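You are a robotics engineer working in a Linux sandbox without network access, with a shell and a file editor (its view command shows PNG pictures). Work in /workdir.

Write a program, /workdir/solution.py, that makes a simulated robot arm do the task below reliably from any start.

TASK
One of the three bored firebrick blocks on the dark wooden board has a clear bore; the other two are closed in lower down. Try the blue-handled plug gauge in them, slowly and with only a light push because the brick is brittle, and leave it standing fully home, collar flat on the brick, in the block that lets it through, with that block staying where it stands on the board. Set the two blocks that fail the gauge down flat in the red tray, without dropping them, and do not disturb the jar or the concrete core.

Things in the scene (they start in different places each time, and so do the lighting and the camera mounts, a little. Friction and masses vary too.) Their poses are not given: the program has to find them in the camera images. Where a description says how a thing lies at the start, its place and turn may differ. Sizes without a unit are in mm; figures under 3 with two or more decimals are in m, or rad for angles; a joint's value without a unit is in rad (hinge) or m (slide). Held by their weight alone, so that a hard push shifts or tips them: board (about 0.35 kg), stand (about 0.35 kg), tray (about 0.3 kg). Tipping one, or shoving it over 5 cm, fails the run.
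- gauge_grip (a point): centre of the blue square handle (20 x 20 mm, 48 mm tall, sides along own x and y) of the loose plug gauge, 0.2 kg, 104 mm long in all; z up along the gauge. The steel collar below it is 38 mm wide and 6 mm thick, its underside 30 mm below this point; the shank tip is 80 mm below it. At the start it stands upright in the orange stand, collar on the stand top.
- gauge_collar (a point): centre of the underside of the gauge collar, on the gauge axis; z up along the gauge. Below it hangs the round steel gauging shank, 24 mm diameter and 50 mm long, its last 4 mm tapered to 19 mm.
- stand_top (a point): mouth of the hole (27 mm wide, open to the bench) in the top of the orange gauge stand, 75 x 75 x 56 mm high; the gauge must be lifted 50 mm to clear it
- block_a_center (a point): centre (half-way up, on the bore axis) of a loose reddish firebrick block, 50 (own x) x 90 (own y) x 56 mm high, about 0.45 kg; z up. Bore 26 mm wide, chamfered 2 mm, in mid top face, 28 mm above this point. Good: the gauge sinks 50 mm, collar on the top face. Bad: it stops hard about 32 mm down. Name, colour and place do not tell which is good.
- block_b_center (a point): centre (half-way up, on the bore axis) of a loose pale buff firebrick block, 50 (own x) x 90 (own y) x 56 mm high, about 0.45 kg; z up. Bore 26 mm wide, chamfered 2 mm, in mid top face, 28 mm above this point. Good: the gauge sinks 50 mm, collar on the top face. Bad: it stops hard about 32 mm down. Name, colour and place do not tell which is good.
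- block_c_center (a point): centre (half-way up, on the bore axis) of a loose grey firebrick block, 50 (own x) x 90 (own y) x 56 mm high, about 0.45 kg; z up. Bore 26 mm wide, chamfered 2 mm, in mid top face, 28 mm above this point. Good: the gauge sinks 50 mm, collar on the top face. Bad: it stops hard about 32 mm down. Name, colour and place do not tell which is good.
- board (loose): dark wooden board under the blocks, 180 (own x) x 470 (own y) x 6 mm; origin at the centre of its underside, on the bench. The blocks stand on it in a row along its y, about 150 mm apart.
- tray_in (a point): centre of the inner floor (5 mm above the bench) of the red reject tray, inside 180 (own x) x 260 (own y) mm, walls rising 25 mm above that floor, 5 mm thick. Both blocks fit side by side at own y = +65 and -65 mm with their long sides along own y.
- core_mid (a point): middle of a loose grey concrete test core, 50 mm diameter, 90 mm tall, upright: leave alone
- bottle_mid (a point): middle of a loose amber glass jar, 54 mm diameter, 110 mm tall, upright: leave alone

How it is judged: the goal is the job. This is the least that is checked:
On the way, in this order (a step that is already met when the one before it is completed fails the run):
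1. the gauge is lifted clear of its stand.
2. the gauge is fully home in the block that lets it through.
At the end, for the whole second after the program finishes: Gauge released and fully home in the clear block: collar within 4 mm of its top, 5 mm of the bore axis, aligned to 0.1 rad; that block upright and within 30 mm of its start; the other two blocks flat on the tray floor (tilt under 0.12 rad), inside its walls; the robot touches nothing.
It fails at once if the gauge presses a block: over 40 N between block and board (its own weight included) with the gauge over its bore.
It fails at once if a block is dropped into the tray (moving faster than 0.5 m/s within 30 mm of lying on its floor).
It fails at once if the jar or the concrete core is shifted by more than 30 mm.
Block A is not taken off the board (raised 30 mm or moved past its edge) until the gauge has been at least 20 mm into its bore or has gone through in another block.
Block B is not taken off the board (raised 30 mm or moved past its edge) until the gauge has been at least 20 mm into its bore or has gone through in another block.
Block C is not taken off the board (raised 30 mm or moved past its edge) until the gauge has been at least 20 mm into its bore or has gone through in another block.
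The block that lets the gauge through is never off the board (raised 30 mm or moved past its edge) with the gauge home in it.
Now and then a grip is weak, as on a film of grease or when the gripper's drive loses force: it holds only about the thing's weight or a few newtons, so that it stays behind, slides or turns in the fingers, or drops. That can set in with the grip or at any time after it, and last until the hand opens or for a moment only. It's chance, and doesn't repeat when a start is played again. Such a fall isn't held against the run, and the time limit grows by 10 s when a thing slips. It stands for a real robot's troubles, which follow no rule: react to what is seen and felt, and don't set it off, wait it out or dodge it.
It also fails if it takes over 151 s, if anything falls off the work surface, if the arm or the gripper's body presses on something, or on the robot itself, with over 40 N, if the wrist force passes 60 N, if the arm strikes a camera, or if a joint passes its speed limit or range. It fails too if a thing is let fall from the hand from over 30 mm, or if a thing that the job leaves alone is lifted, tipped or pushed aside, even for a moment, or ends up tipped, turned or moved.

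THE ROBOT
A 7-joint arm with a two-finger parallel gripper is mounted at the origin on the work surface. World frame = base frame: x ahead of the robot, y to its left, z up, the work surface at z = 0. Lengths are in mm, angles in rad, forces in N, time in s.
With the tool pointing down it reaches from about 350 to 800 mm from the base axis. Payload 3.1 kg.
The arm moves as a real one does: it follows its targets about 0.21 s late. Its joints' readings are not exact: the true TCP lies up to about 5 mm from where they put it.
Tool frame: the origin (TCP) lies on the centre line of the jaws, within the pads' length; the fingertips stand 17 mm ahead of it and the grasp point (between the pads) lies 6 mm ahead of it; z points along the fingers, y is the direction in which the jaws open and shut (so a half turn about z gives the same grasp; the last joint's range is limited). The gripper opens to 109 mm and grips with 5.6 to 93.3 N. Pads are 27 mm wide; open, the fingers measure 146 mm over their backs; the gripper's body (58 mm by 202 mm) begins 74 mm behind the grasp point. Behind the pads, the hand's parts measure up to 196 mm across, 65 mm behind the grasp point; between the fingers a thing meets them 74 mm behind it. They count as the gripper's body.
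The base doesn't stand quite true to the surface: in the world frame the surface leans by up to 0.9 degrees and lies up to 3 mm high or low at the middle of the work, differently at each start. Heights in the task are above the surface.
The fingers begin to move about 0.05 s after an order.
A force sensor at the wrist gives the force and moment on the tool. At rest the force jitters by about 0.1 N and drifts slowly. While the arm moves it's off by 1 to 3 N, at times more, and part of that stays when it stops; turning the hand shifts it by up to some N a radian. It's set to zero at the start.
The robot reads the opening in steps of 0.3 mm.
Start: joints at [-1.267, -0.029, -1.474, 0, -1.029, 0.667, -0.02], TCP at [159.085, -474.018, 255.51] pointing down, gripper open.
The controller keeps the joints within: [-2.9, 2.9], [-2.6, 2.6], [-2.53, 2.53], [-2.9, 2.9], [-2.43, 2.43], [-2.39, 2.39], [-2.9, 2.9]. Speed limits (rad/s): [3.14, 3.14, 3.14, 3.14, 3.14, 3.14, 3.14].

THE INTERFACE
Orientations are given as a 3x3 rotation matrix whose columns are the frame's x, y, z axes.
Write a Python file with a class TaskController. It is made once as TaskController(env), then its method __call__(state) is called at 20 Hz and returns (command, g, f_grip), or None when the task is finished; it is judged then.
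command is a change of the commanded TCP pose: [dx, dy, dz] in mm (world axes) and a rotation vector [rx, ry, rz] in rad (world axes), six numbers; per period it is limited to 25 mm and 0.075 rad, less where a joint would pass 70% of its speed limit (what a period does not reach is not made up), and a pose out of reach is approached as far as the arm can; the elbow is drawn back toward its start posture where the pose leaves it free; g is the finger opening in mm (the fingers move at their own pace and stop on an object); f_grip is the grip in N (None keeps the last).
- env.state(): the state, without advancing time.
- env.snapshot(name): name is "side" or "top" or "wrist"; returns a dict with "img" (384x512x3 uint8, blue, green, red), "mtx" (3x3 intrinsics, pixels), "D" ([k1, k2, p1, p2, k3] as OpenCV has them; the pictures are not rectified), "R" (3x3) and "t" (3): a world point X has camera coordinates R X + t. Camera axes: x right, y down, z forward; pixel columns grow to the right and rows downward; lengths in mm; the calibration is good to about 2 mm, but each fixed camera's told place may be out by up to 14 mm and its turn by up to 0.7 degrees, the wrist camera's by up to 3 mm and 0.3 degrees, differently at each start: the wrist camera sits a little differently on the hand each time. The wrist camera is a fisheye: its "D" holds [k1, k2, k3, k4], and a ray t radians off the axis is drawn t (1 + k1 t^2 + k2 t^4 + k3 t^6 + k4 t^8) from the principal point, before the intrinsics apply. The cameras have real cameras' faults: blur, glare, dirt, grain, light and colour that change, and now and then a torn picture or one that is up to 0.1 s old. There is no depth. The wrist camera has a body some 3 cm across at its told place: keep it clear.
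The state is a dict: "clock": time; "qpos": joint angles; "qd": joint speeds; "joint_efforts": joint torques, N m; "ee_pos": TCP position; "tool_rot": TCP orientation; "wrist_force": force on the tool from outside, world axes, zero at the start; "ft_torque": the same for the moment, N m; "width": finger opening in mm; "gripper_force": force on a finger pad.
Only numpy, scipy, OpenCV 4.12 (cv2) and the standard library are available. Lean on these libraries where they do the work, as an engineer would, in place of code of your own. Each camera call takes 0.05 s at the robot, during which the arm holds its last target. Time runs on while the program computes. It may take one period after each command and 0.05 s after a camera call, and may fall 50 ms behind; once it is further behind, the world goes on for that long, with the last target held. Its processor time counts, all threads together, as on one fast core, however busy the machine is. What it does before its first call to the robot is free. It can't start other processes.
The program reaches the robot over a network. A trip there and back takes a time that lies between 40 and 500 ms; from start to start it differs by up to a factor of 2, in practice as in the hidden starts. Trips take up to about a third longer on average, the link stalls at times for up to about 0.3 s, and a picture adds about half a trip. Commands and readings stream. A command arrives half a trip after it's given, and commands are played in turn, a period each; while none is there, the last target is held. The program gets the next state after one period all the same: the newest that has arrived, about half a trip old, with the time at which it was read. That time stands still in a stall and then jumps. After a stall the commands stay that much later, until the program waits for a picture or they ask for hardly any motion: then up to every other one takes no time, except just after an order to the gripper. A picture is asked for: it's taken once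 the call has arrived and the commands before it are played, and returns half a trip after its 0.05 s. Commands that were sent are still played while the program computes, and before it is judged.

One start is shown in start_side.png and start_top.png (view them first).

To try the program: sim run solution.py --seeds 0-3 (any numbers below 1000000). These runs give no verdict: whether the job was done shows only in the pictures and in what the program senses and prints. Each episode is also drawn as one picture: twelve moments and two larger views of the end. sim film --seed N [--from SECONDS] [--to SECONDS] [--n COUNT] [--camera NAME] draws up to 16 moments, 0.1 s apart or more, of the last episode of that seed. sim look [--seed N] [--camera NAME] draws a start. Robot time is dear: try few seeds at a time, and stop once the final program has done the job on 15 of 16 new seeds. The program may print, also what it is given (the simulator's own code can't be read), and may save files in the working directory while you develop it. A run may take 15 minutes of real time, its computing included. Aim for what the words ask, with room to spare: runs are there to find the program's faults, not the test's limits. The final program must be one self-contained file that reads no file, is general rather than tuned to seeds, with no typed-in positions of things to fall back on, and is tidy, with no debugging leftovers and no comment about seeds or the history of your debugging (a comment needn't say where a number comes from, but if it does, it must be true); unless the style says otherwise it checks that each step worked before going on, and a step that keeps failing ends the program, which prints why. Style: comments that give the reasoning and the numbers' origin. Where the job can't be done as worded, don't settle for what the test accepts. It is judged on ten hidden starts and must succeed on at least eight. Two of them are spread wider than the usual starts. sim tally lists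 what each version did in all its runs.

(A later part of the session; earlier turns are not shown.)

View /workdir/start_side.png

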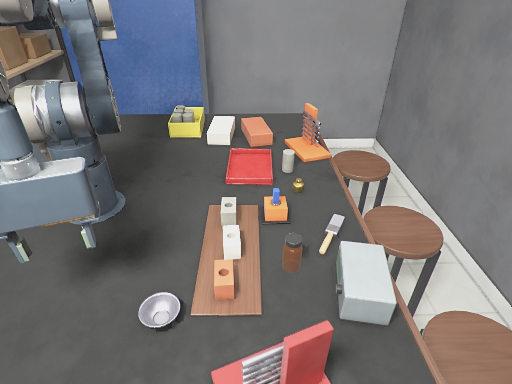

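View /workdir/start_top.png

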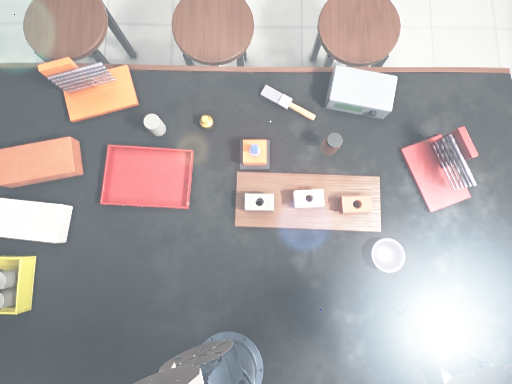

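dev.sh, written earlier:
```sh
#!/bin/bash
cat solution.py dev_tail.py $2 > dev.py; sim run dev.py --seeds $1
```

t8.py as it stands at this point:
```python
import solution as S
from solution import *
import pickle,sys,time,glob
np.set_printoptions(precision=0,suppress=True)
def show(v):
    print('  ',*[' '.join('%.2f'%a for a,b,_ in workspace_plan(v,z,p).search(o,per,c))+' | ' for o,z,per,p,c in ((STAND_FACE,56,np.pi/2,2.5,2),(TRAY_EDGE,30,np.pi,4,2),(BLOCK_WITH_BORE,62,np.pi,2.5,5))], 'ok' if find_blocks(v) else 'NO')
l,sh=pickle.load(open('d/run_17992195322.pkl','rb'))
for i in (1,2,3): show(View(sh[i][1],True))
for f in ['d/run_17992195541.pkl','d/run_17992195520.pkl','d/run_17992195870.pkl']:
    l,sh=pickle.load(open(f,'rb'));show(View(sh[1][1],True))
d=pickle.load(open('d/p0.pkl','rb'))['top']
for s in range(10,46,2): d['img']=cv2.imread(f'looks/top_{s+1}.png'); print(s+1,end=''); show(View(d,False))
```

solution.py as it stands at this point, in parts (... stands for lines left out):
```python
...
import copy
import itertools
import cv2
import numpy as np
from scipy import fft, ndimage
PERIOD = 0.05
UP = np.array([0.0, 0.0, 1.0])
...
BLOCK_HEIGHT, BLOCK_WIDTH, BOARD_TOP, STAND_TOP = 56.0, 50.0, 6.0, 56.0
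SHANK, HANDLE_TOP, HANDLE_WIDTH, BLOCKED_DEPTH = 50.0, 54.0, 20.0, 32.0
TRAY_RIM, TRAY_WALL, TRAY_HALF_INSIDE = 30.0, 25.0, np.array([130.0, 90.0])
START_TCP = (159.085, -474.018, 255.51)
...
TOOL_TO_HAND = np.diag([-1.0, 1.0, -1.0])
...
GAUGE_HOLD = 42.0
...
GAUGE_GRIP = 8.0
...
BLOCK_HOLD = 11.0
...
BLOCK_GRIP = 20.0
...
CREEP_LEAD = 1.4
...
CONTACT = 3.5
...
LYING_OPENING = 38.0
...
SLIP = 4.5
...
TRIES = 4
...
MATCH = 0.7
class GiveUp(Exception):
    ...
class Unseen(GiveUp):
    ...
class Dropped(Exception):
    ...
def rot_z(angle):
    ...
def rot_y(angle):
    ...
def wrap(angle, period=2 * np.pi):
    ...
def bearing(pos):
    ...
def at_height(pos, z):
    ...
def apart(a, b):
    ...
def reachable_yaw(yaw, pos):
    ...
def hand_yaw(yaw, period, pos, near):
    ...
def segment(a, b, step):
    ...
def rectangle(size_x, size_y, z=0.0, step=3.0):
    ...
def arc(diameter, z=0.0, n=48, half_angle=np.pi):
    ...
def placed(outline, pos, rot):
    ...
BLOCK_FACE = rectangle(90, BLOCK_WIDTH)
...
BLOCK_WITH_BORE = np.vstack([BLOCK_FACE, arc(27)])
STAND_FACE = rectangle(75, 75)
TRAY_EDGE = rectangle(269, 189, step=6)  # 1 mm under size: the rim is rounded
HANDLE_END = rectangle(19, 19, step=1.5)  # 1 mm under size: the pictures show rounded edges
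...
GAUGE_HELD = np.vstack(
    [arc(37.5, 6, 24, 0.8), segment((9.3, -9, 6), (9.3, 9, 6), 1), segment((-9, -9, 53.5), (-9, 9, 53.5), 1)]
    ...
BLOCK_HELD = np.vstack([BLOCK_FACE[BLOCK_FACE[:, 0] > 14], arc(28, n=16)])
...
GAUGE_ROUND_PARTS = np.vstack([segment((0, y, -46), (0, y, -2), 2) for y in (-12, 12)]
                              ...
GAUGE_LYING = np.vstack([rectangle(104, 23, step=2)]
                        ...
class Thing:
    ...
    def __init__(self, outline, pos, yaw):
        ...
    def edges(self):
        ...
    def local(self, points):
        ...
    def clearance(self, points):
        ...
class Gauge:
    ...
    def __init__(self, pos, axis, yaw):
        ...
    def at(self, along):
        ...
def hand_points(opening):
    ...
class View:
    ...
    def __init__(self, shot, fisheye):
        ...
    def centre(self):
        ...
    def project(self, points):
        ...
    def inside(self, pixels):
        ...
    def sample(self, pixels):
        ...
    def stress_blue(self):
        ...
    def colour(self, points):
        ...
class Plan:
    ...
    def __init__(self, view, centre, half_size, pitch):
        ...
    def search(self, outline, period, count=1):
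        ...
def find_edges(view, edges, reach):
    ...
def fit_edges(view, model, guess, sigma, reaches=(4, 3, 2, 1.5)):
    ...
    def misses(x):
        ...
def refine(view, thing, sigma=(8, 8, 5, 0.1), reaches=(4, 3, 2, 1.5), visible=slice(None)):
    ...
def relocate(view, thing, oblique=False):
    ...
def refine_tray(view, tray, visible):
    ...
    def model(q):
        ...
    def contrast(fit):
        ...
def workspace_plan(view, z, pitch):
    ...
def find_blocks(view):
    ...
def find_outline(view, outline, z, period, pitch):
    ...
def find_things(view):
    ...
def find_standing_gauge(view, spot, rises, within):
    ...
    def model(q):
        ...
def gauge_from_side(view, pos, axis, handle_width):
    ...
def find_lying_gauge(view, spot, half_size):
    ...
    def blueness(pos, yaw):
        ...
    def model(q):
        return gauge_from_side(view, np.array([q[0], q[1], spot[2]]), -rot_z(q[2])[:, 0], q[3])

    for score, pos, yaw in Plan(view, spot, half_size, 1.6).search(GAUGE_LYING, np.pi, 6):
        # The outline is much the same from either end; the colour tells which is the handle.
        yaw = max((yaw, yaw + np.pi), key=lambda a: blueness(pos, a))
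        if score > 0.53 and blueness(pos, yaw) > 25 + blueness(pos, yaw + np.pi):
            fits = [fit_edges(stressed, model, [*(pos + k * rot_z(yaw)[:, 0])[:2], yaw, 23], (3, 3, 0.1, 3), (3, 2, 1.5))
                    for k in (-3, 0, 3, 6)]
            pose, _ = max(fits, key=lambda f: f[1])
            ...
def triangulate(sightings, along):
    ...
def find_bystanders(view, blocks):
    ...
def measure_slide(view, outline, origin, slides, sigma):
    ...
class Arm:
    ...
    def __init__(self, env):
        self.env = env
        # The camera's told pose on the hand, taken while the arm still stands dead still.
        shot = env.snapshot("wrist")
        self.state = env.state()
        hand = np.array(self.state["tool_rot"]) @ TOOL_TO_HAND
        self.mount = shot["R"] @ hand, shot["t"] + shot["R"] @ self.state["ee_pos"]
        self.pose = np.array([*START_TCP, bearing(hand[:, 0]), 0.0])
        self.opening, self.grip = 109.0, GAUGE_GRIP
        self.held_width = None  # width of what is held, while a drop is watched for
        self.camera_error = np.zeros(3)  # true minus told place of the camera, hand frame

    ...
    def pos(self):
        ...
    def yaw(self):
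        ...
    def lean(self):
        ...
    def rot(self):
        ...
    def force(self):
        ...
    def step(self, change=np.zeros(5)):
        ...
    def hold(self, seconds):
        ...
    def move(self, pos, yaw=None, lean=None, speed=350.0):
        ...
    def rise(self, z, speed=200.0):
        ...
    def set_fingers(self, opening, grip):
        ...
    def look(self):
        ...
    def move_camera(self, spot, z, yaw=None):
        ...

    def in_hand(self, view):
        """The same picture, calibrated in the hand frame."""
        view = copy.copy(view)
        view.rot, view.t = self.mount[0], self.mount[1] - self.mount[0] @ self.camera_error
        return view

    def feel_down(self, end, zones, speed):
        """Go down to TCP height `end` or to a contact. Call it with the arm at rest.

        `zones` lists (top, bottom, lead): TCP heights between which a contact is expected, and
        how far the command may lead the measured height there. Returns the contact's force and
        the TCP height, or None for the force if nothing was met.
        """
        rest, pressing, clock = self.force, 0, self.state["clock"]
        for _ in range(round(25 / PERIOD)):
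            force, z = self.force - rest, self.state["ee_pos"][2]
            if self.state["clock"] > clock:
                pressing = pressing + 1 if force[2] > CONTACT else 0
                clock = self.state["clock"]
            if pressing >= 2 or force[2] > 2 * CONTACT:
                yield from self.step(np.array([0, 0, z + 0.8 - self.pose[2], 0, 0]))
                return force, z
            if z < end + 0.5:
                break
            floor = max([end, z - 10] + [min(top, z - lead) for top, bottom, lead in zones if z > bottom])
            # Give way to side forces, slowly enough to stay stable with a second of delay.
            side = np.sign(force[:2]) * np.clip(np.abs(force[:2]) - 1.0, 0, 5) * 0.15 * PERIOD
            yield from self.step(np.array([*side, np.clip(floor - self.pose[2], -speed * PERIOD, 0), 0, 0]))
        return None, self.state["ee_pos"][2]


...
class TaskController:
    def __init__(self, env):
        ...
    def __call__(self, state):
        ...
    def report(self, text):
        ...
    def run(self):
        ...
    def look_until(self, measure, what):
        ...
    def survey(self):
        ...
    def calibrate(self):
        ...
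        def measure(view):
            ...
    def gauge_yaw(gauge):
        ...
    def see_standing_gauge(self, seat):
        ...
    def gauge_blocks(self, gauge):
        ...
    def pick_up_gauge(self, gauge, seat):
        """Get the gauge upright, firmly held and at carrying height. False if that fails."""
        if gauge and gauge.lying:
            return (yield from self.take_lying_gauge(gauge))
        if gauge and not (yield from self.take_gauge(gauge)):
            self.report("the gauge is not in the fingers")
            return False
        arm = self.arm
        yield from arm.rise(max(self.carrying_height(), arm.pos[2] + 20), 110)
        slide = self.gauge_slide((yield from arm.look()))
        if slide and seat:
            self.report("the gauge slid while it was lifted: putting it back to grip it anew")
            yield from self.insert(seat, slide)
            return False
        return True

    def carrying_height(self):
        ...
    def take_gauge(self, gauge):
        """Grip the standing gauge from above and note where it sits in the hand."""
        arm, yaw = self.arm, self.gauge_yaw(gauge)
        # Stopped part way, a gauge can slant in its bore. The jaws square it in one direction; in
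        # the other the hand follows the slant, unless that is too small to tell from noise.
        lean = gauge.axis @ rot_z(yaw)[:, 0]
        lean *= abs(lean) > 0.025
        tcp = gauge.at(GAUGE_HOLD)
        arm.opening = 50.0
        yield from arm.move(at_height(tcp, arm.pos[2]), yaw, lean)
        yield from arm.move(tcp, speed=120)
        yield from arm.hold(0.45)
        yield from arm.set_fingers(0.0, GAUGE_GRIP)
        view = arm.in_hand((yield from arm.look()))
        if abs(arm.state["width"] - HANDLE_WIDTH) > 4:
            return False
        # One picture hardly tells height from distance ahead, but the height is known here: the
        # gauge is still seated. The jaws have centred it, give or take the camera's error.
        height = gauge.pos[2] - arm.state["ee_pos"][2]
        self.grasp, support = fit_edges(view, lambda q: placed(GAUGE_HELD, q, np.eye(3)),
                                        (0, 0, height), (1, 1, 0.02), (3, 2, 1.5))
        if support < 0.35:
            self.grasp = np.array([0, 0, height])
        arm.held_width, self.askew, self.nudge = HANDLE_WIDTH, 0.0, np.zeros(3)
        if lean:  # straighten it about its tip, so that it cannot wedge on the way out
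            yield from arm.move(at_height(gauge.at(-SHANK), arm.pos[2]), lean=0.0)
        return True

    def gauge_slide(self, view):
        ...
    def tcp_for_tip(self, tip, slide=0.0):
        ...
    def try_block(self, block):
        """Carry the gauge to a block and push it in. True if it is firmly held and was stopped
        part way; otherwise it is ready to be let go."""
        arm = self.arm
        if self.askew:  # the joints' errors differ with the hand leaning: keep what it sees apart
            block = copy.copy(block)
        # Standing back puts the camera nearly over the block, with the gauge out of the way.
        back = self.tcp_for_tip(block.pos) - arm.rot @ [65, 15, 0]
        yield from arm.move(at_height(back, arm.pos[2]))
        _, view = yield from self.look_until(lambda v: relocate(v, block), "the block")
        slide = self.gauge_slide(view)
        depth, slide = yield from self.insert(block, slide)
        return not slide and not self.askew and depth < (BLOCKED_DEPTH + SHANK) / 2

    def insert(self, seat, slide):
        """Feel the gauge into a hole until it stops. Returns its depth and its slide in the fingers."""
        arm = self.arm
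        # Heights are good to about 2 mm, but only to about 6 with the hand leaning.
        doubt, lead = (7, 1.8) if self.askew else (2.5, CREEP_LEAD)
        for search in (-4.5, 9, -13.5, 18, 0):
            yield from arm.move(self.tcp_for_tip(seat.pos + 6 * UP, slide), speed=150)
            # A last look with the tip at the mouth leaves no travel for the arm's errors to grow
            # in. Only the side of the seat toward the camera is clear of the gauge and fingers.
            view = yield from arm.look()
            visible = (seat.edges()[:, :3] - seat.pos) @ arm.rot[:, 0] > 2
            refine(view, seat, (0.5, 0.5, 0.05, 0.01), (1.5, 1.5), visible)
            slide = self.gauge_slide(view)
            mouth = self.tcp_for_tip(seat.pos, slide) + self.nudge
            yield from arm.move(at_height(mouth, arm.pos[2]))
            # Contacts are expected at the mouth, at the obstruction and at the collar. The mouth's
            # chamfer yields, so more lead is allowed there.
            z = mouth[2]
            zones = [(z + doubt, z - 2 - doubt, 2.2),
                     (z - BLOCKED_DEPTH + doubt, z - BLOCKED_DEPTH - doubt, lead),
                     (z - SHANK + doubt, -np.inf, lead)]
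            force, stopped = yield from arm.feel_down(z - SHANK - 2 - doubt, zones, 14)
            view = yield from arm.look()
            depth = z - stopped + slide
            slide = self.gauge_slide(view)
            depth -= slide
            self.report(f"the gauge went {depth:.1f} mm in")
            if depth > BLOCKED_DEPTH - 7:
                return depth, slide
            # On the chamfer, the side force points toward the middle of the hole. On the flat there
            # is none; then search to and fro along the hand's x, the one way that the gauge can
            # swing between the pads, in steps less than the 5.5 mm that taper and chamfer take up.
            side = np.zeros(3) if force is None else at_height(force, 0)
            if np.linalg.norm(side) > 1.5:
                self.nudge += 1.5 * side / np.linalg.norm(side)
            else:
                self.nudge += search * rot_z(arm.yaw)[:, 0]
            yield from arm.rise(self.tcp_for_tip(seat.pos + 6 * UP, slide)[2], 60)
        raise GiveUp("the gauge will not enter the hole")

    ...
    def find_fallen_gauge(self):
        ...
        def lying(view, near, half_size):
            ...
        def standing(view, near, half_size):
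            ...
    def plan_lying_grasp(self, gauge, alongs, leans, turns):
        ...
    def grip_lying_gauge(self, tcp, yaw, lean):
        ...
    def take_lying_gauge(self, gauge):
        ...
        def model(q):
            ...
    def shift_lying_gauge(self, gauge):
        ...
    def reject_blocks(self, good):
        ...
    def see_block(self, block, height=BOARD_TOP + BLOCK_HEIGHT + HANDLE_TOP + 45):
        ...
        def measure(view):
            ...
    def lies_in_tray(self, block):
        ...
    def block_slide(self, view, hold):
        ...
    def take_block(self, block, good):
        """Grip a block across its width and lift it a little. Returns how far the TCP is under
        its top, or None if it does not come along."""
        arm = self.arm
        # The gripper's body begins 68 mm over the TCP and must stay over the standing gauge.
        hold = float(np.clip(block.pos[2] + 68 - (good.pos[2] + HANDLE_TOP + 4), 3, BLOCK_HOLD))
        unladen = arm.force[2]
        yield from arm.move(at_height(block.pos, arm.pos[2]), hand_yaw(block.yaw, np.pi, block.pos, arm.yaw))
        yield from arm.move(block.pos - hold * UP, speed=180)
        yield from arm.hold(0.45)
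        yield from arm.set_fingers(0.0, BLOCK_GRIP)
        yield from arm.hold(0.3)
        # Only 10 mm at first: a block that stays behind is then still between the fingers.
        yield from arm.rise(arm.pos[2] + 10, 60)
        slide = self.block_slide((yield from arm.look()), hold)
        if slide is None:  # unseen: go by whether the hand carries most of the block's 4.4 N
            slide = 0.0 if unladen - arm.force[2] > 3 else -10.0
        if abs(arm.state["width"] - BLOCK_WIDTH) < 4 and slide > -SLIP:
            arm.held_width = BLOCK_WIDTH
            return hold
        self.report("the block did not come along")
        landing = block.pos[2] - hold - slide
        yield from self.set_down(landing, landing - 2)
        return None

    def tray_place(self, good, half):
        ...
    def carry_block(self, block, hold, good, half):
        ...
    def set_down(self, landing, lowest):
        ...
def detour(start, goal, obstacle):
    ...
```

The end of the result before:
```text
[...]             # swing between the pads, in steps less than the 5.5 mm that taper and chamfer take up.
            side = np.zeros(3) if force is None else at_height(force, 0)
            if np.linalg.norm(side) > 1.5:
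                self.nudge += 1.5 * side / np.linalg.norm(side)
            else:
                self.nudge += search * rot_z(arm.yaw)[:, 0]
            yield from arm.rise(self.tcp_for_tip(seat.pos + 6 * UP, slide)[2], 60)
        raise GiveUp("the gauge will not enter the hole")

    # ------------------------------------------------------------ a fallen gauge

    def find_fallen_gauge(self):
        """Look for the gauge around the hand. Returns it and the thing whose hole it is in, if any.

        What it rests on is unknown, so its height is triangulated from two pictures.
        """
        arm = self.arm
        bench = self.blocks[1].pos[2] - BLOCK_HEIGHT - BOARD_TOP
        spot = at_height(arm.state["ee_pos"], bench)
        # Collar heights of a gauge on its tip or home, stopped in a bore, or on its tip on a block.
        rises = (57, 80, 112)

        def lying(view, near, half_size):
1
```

```bash
cd /workdir; python3 - <<'E'
exec(open('ed.py').read())
s=s.replace("arm.rise(","arm.to_height(").replace("def rise(","def to_height(")
rep('''        if slide and seat:
            self.report("the gauge slid while it was lifted: putting it back to grip it anew")
''','''        wedged = arm.force[2] < -5  # the gauge weighs 2 N; with a block stuck on it, over 6
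        if seat and (slide or wedged):
            self.report("the gauge slid or wedged while it was lifted: putting it back to grip it anew")
''')
rep('''        slide = self.gauge_slide(view)
        depth, slide = yield from self.insert(block, slide)''','''        slide = min(self.gauge_slide(view), 0.0)  # hanging free, it can only have slid down
        depth, slide = yield from self.insert(block, slide)''')
rep('''            else:
                self.nudge += search''','''            elif depth < 4 + 2 * doubt:
                self.nudge += search''')
rep('''            fits = [fit_edges(stressed, model, [*(pos + k * rot_z(yaw)[:, 0])[:2], yaw, 23], (3, 3, 0.1, 3), (3, 2, 1.5))
                    for k in (-3, 0, 3, 6)]
''','''            starts = [pos + k * rot_z(yaw)[:, 0] for k in (-3, 0, 3, 6)]
            fits = [fit_edges(stressed, model, [*p[:2], yaw, 23], (3, 3, 0.1, 3), (3, 2, 1.5)) for p in starts]
''')
rep("def feel_down(self, end, zones, speed):","def feel_down(self, end, zones, speed=14.0):")
s=s.replace("zones, 14)","zones)").replace(")], 14)",")])")
rep('''                yield from self.step(np.array([0, 0, z + 0.8''','''                # Take the push off: joint friction holds the arm unless it is sent a little back.
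                yield from self.step(np.array([0, 0, z + 0.8''')
rep('''        yield from arm.hold(0.45)
        yield from arm.set_fingers(0.0, GAUGE_GRIP)''','''        yield from arm.hold(0.45)  # the arm lags its target; the fingers hardly do
        yield from arm.set_fingers(0.0, GAUGE_GRIP)''')
rep('''        self.env = env
        # The camera's told''','''        self.env = env
        # The camera's told''')
rep('''        self.pose = np.array([*START_TCP''','''        # Commands count from the nominal start; the first readings sag some 10 mm below it.
        self.pose = np.array([*START_TCP''')
save()
E
python3 -m pyflakes solution.py 2>/dev/null; python3 -c "import solution"; sim run solution.py --seeds 100-107
```

```text
seed 100: ran (76.37 s, 0.41 s of it while the program computed)
  peaks (forces smoothed over 0.04 s; joint_speed as a share of its limit): {'wrist_N': 10.54, 'joint_speed': 0.45}
  printed:
      33.2 s  the gauge went 51.2 mm in
      37.2 s  the collar stands -1.7 mm over the hole
      37.2 s  the gauge stands home
      55.2 s  a reject lies flat in the tray
      74.9 s  a reject lies flat in the tray
      74.9 s  done: the gauge is home and both rejects are in the tray
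seed 101: ran (114.4 s, 0.5 s of it while the program computed)
  peaks (forces smoothed over 0.04 s; joint_speed as a share of its limit): {'wrist_N': 13.21, 'joint_speed': 0.47}
  printed:
      31.1 s  the gauge went 32.6 mm in
      31.1 s  this block stops the gauge
      47.4 s  the gauge went 32.4 mm in
      47.4 s  this block stops the gauge
      68.3 s  the gauge went 50.4 mm in
      72.6 s  the collar stands -0.4 mm over the hole
      72.6 s  the gauge stands home
      92.4 s  a reject lies flat in the tray
     112.9 s  a reject lies flat in the tray
     112.9 s  done: the gauge is home and both rejects are in the tray
seed 102: ran (105.08 s, 0.36 s of it while the program computed)
  peaks (forces smoothed over 0.04 s; joint_speed as a share of its limit): {'wrist_N': 12.43, 'joint_speed': 0.46}
  printed:
      28.7 s  the gauge went 32.2 mm in
      28.7 s  this block stops the gauge
      43.4 s  the gauge went 32.9 mm in
      43.4 s  this block stops the gauge
      62.2 s  the gauge went 51.0 mm in
      66.2 s  the collar stands 0.4 mm over the hole
      66.2 s  the gauge stands home
      84.1 s  a reject lies flat in the tray
     103.6 s  a reject lies flat in the tray
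     103.6 s  done: the gauge is home and both rejects are in the tray
seed 103: ran (87.46 s, 0.47 s of it while the program computed)
  peaks (forces smoothed over 0.04 s; joint_speed as a share of its limit): {'wrist_N': 11.8, 'joint_speed': 0.46}
  printed:
      28.9 s  the gauge went 34.1 mm in
      28.9 s  this block stops the gauge
      46.9 s  the gauge went 50.9 mm in
      50.9 s  the collar stands -0.9 mm over the hole
      50.9 s  the gauge stands home
      68.8 s  a reject lies flat in the tray
      86.0 s  a reject lies flat in the tray
      86.0 s  done: the gauge is home and both rejects are in the tray
seed 104: ran (101.43 s, 0.33 s of it while the program computed)
  peaks (forces smoothed over 0.04 s; joint_speed as a share of its limit): {'wrist_N': 12.35, 'joint_speed': 0.47}
  printed:
      31.9 s  the gauge went 32.3 mm in
      31.9 s  this block stops the gauge
      53.2 s  the gauge went 50.3 mm in
      57.7 s  the collar stands 0.5 mm over the hole
      57.7 s  the gauge stands home
      77.0 s  a reject lies flat in the tray
      99.9 s  a reject lies flat in the tray
      99.9 s  done: the gauge is home and both rejects are in the tray
seed 105: ran (101.5 s, 0.27 s of it while the program computed)
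  peaks (forces smoothed over 0.04 s; joint_speed as a share of its limit): {'wrist_N': 17.03, 'joint_speed': 0.46}
  printed:
      29.4 s  the gauge went 39.6 mm in
      29.4 s  this block stops the gauge
      37.3 s  the gauge went -6.1 mm in
      40.2 s  the gauge went -6.2 mm in
      47.7 s  the gauge went 26.3 mm in
      47.7 s  this block stops the gauge
      60.2 s  the gauge went 29.0 mm in
      60.2 s  this block stops the gauge
      74.1 s  the gauge went 32.0 mm in
      74.1 s  this block stops the gauge
      87.2 s  the gauge went 30.1 mm in
      87.2 s  this block stops the gauge
     100.0 s  the gauge went 29.2 mm in
     100.0 s  this block stops the gauge
     100.0 s  giving up: no block lets the gauge through
seed 106: ran (96.35 s, 0.41 s of it while the program computed)
  peaks (forces smoothed over 0.04 s; joint_speed as a share of its limit): {'wrist_N': 19.35, 'joint_speed': 0.46}
  printed:
      31.0 s  the gauge went 31.2 mm in
      31.0 s  this block stops the gauge
      51.4 s  the gauge went 45.5 mm in
      55.8 s  the collar stands 1.1 mm over the hole
      55.8 s  the gauge stands home
      74.2 s  a reject lies flat in the tray
      94.8 s  a reject lies flat in the tray
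      94.8 s  done: the gauge is home and both rejects are in the tray
seed 107: ran (81.98 s, 0.42 s of it while the program computed)
  peaks (forces smoothed over 0.04 s; joint_speed as a share of its limit): {'wrist_N': 13.29, 'joint_speed': 0.46}
  printed:
      35.4 s  the gauge went 51.4 mm in
      39.6 s  the collar stands -2.4 mm over the hole
      39.6 s  the gauge stands home
      58.2 s  a reject lies flat in the tray
      80.5 s  a reject lies flat in the tray
      80.5 s  done: the gauge is home and both rejects are in the tray
seed 100 drawn, picture: /workdir/pics/film_40_100.png
seed 101 drawn, picture: /workdir/pics/film_40_101.png
seed 102 drawn, picture: /workdir/pics/film_40_102.png
seed 103 drawn, picture: /workdir/pics/film_40_103.png
seed 104 drawn, picture: /workdir/pics/film_40_104.png
seed 105 drawn, picture: /workdir/pics/film_40_105.png
seed 106 drawn, picture: /workdir/pics/film_40_106.png
seed 107 drawn, picture: /workdir/pics/film_40_107.png
8 run
```

View /workdir/pics/film_40_105.png

```bash
cd /workdir && sed -n 1,620p solution.py
```

```bash
cd /workdir && sed -n 620,1200p solution.py; cat dev.sh dev_tail.py ed.py sh.py tr.py
```

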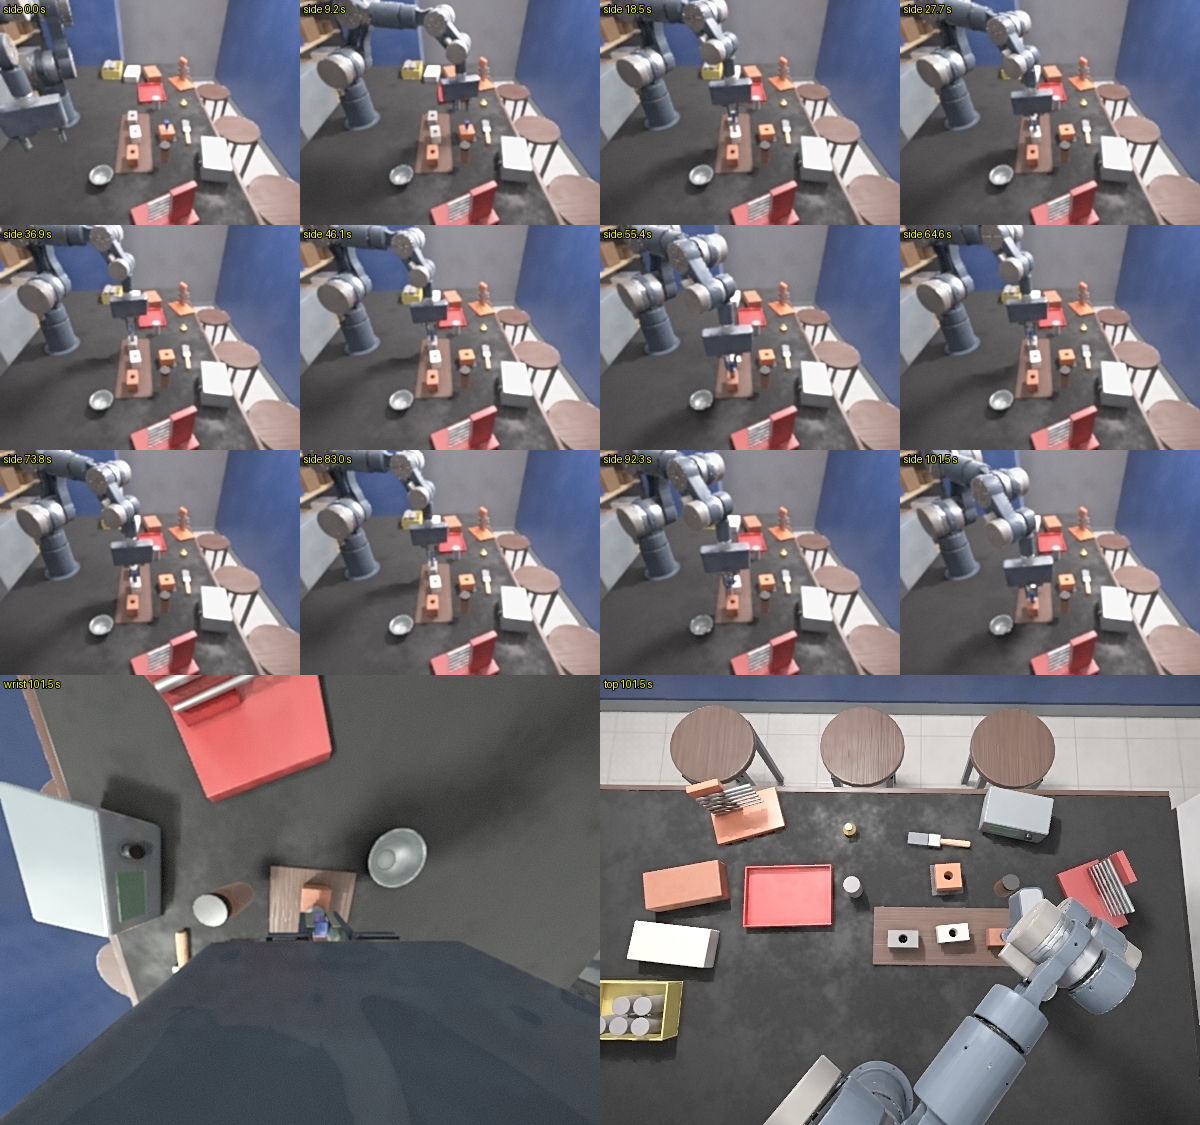

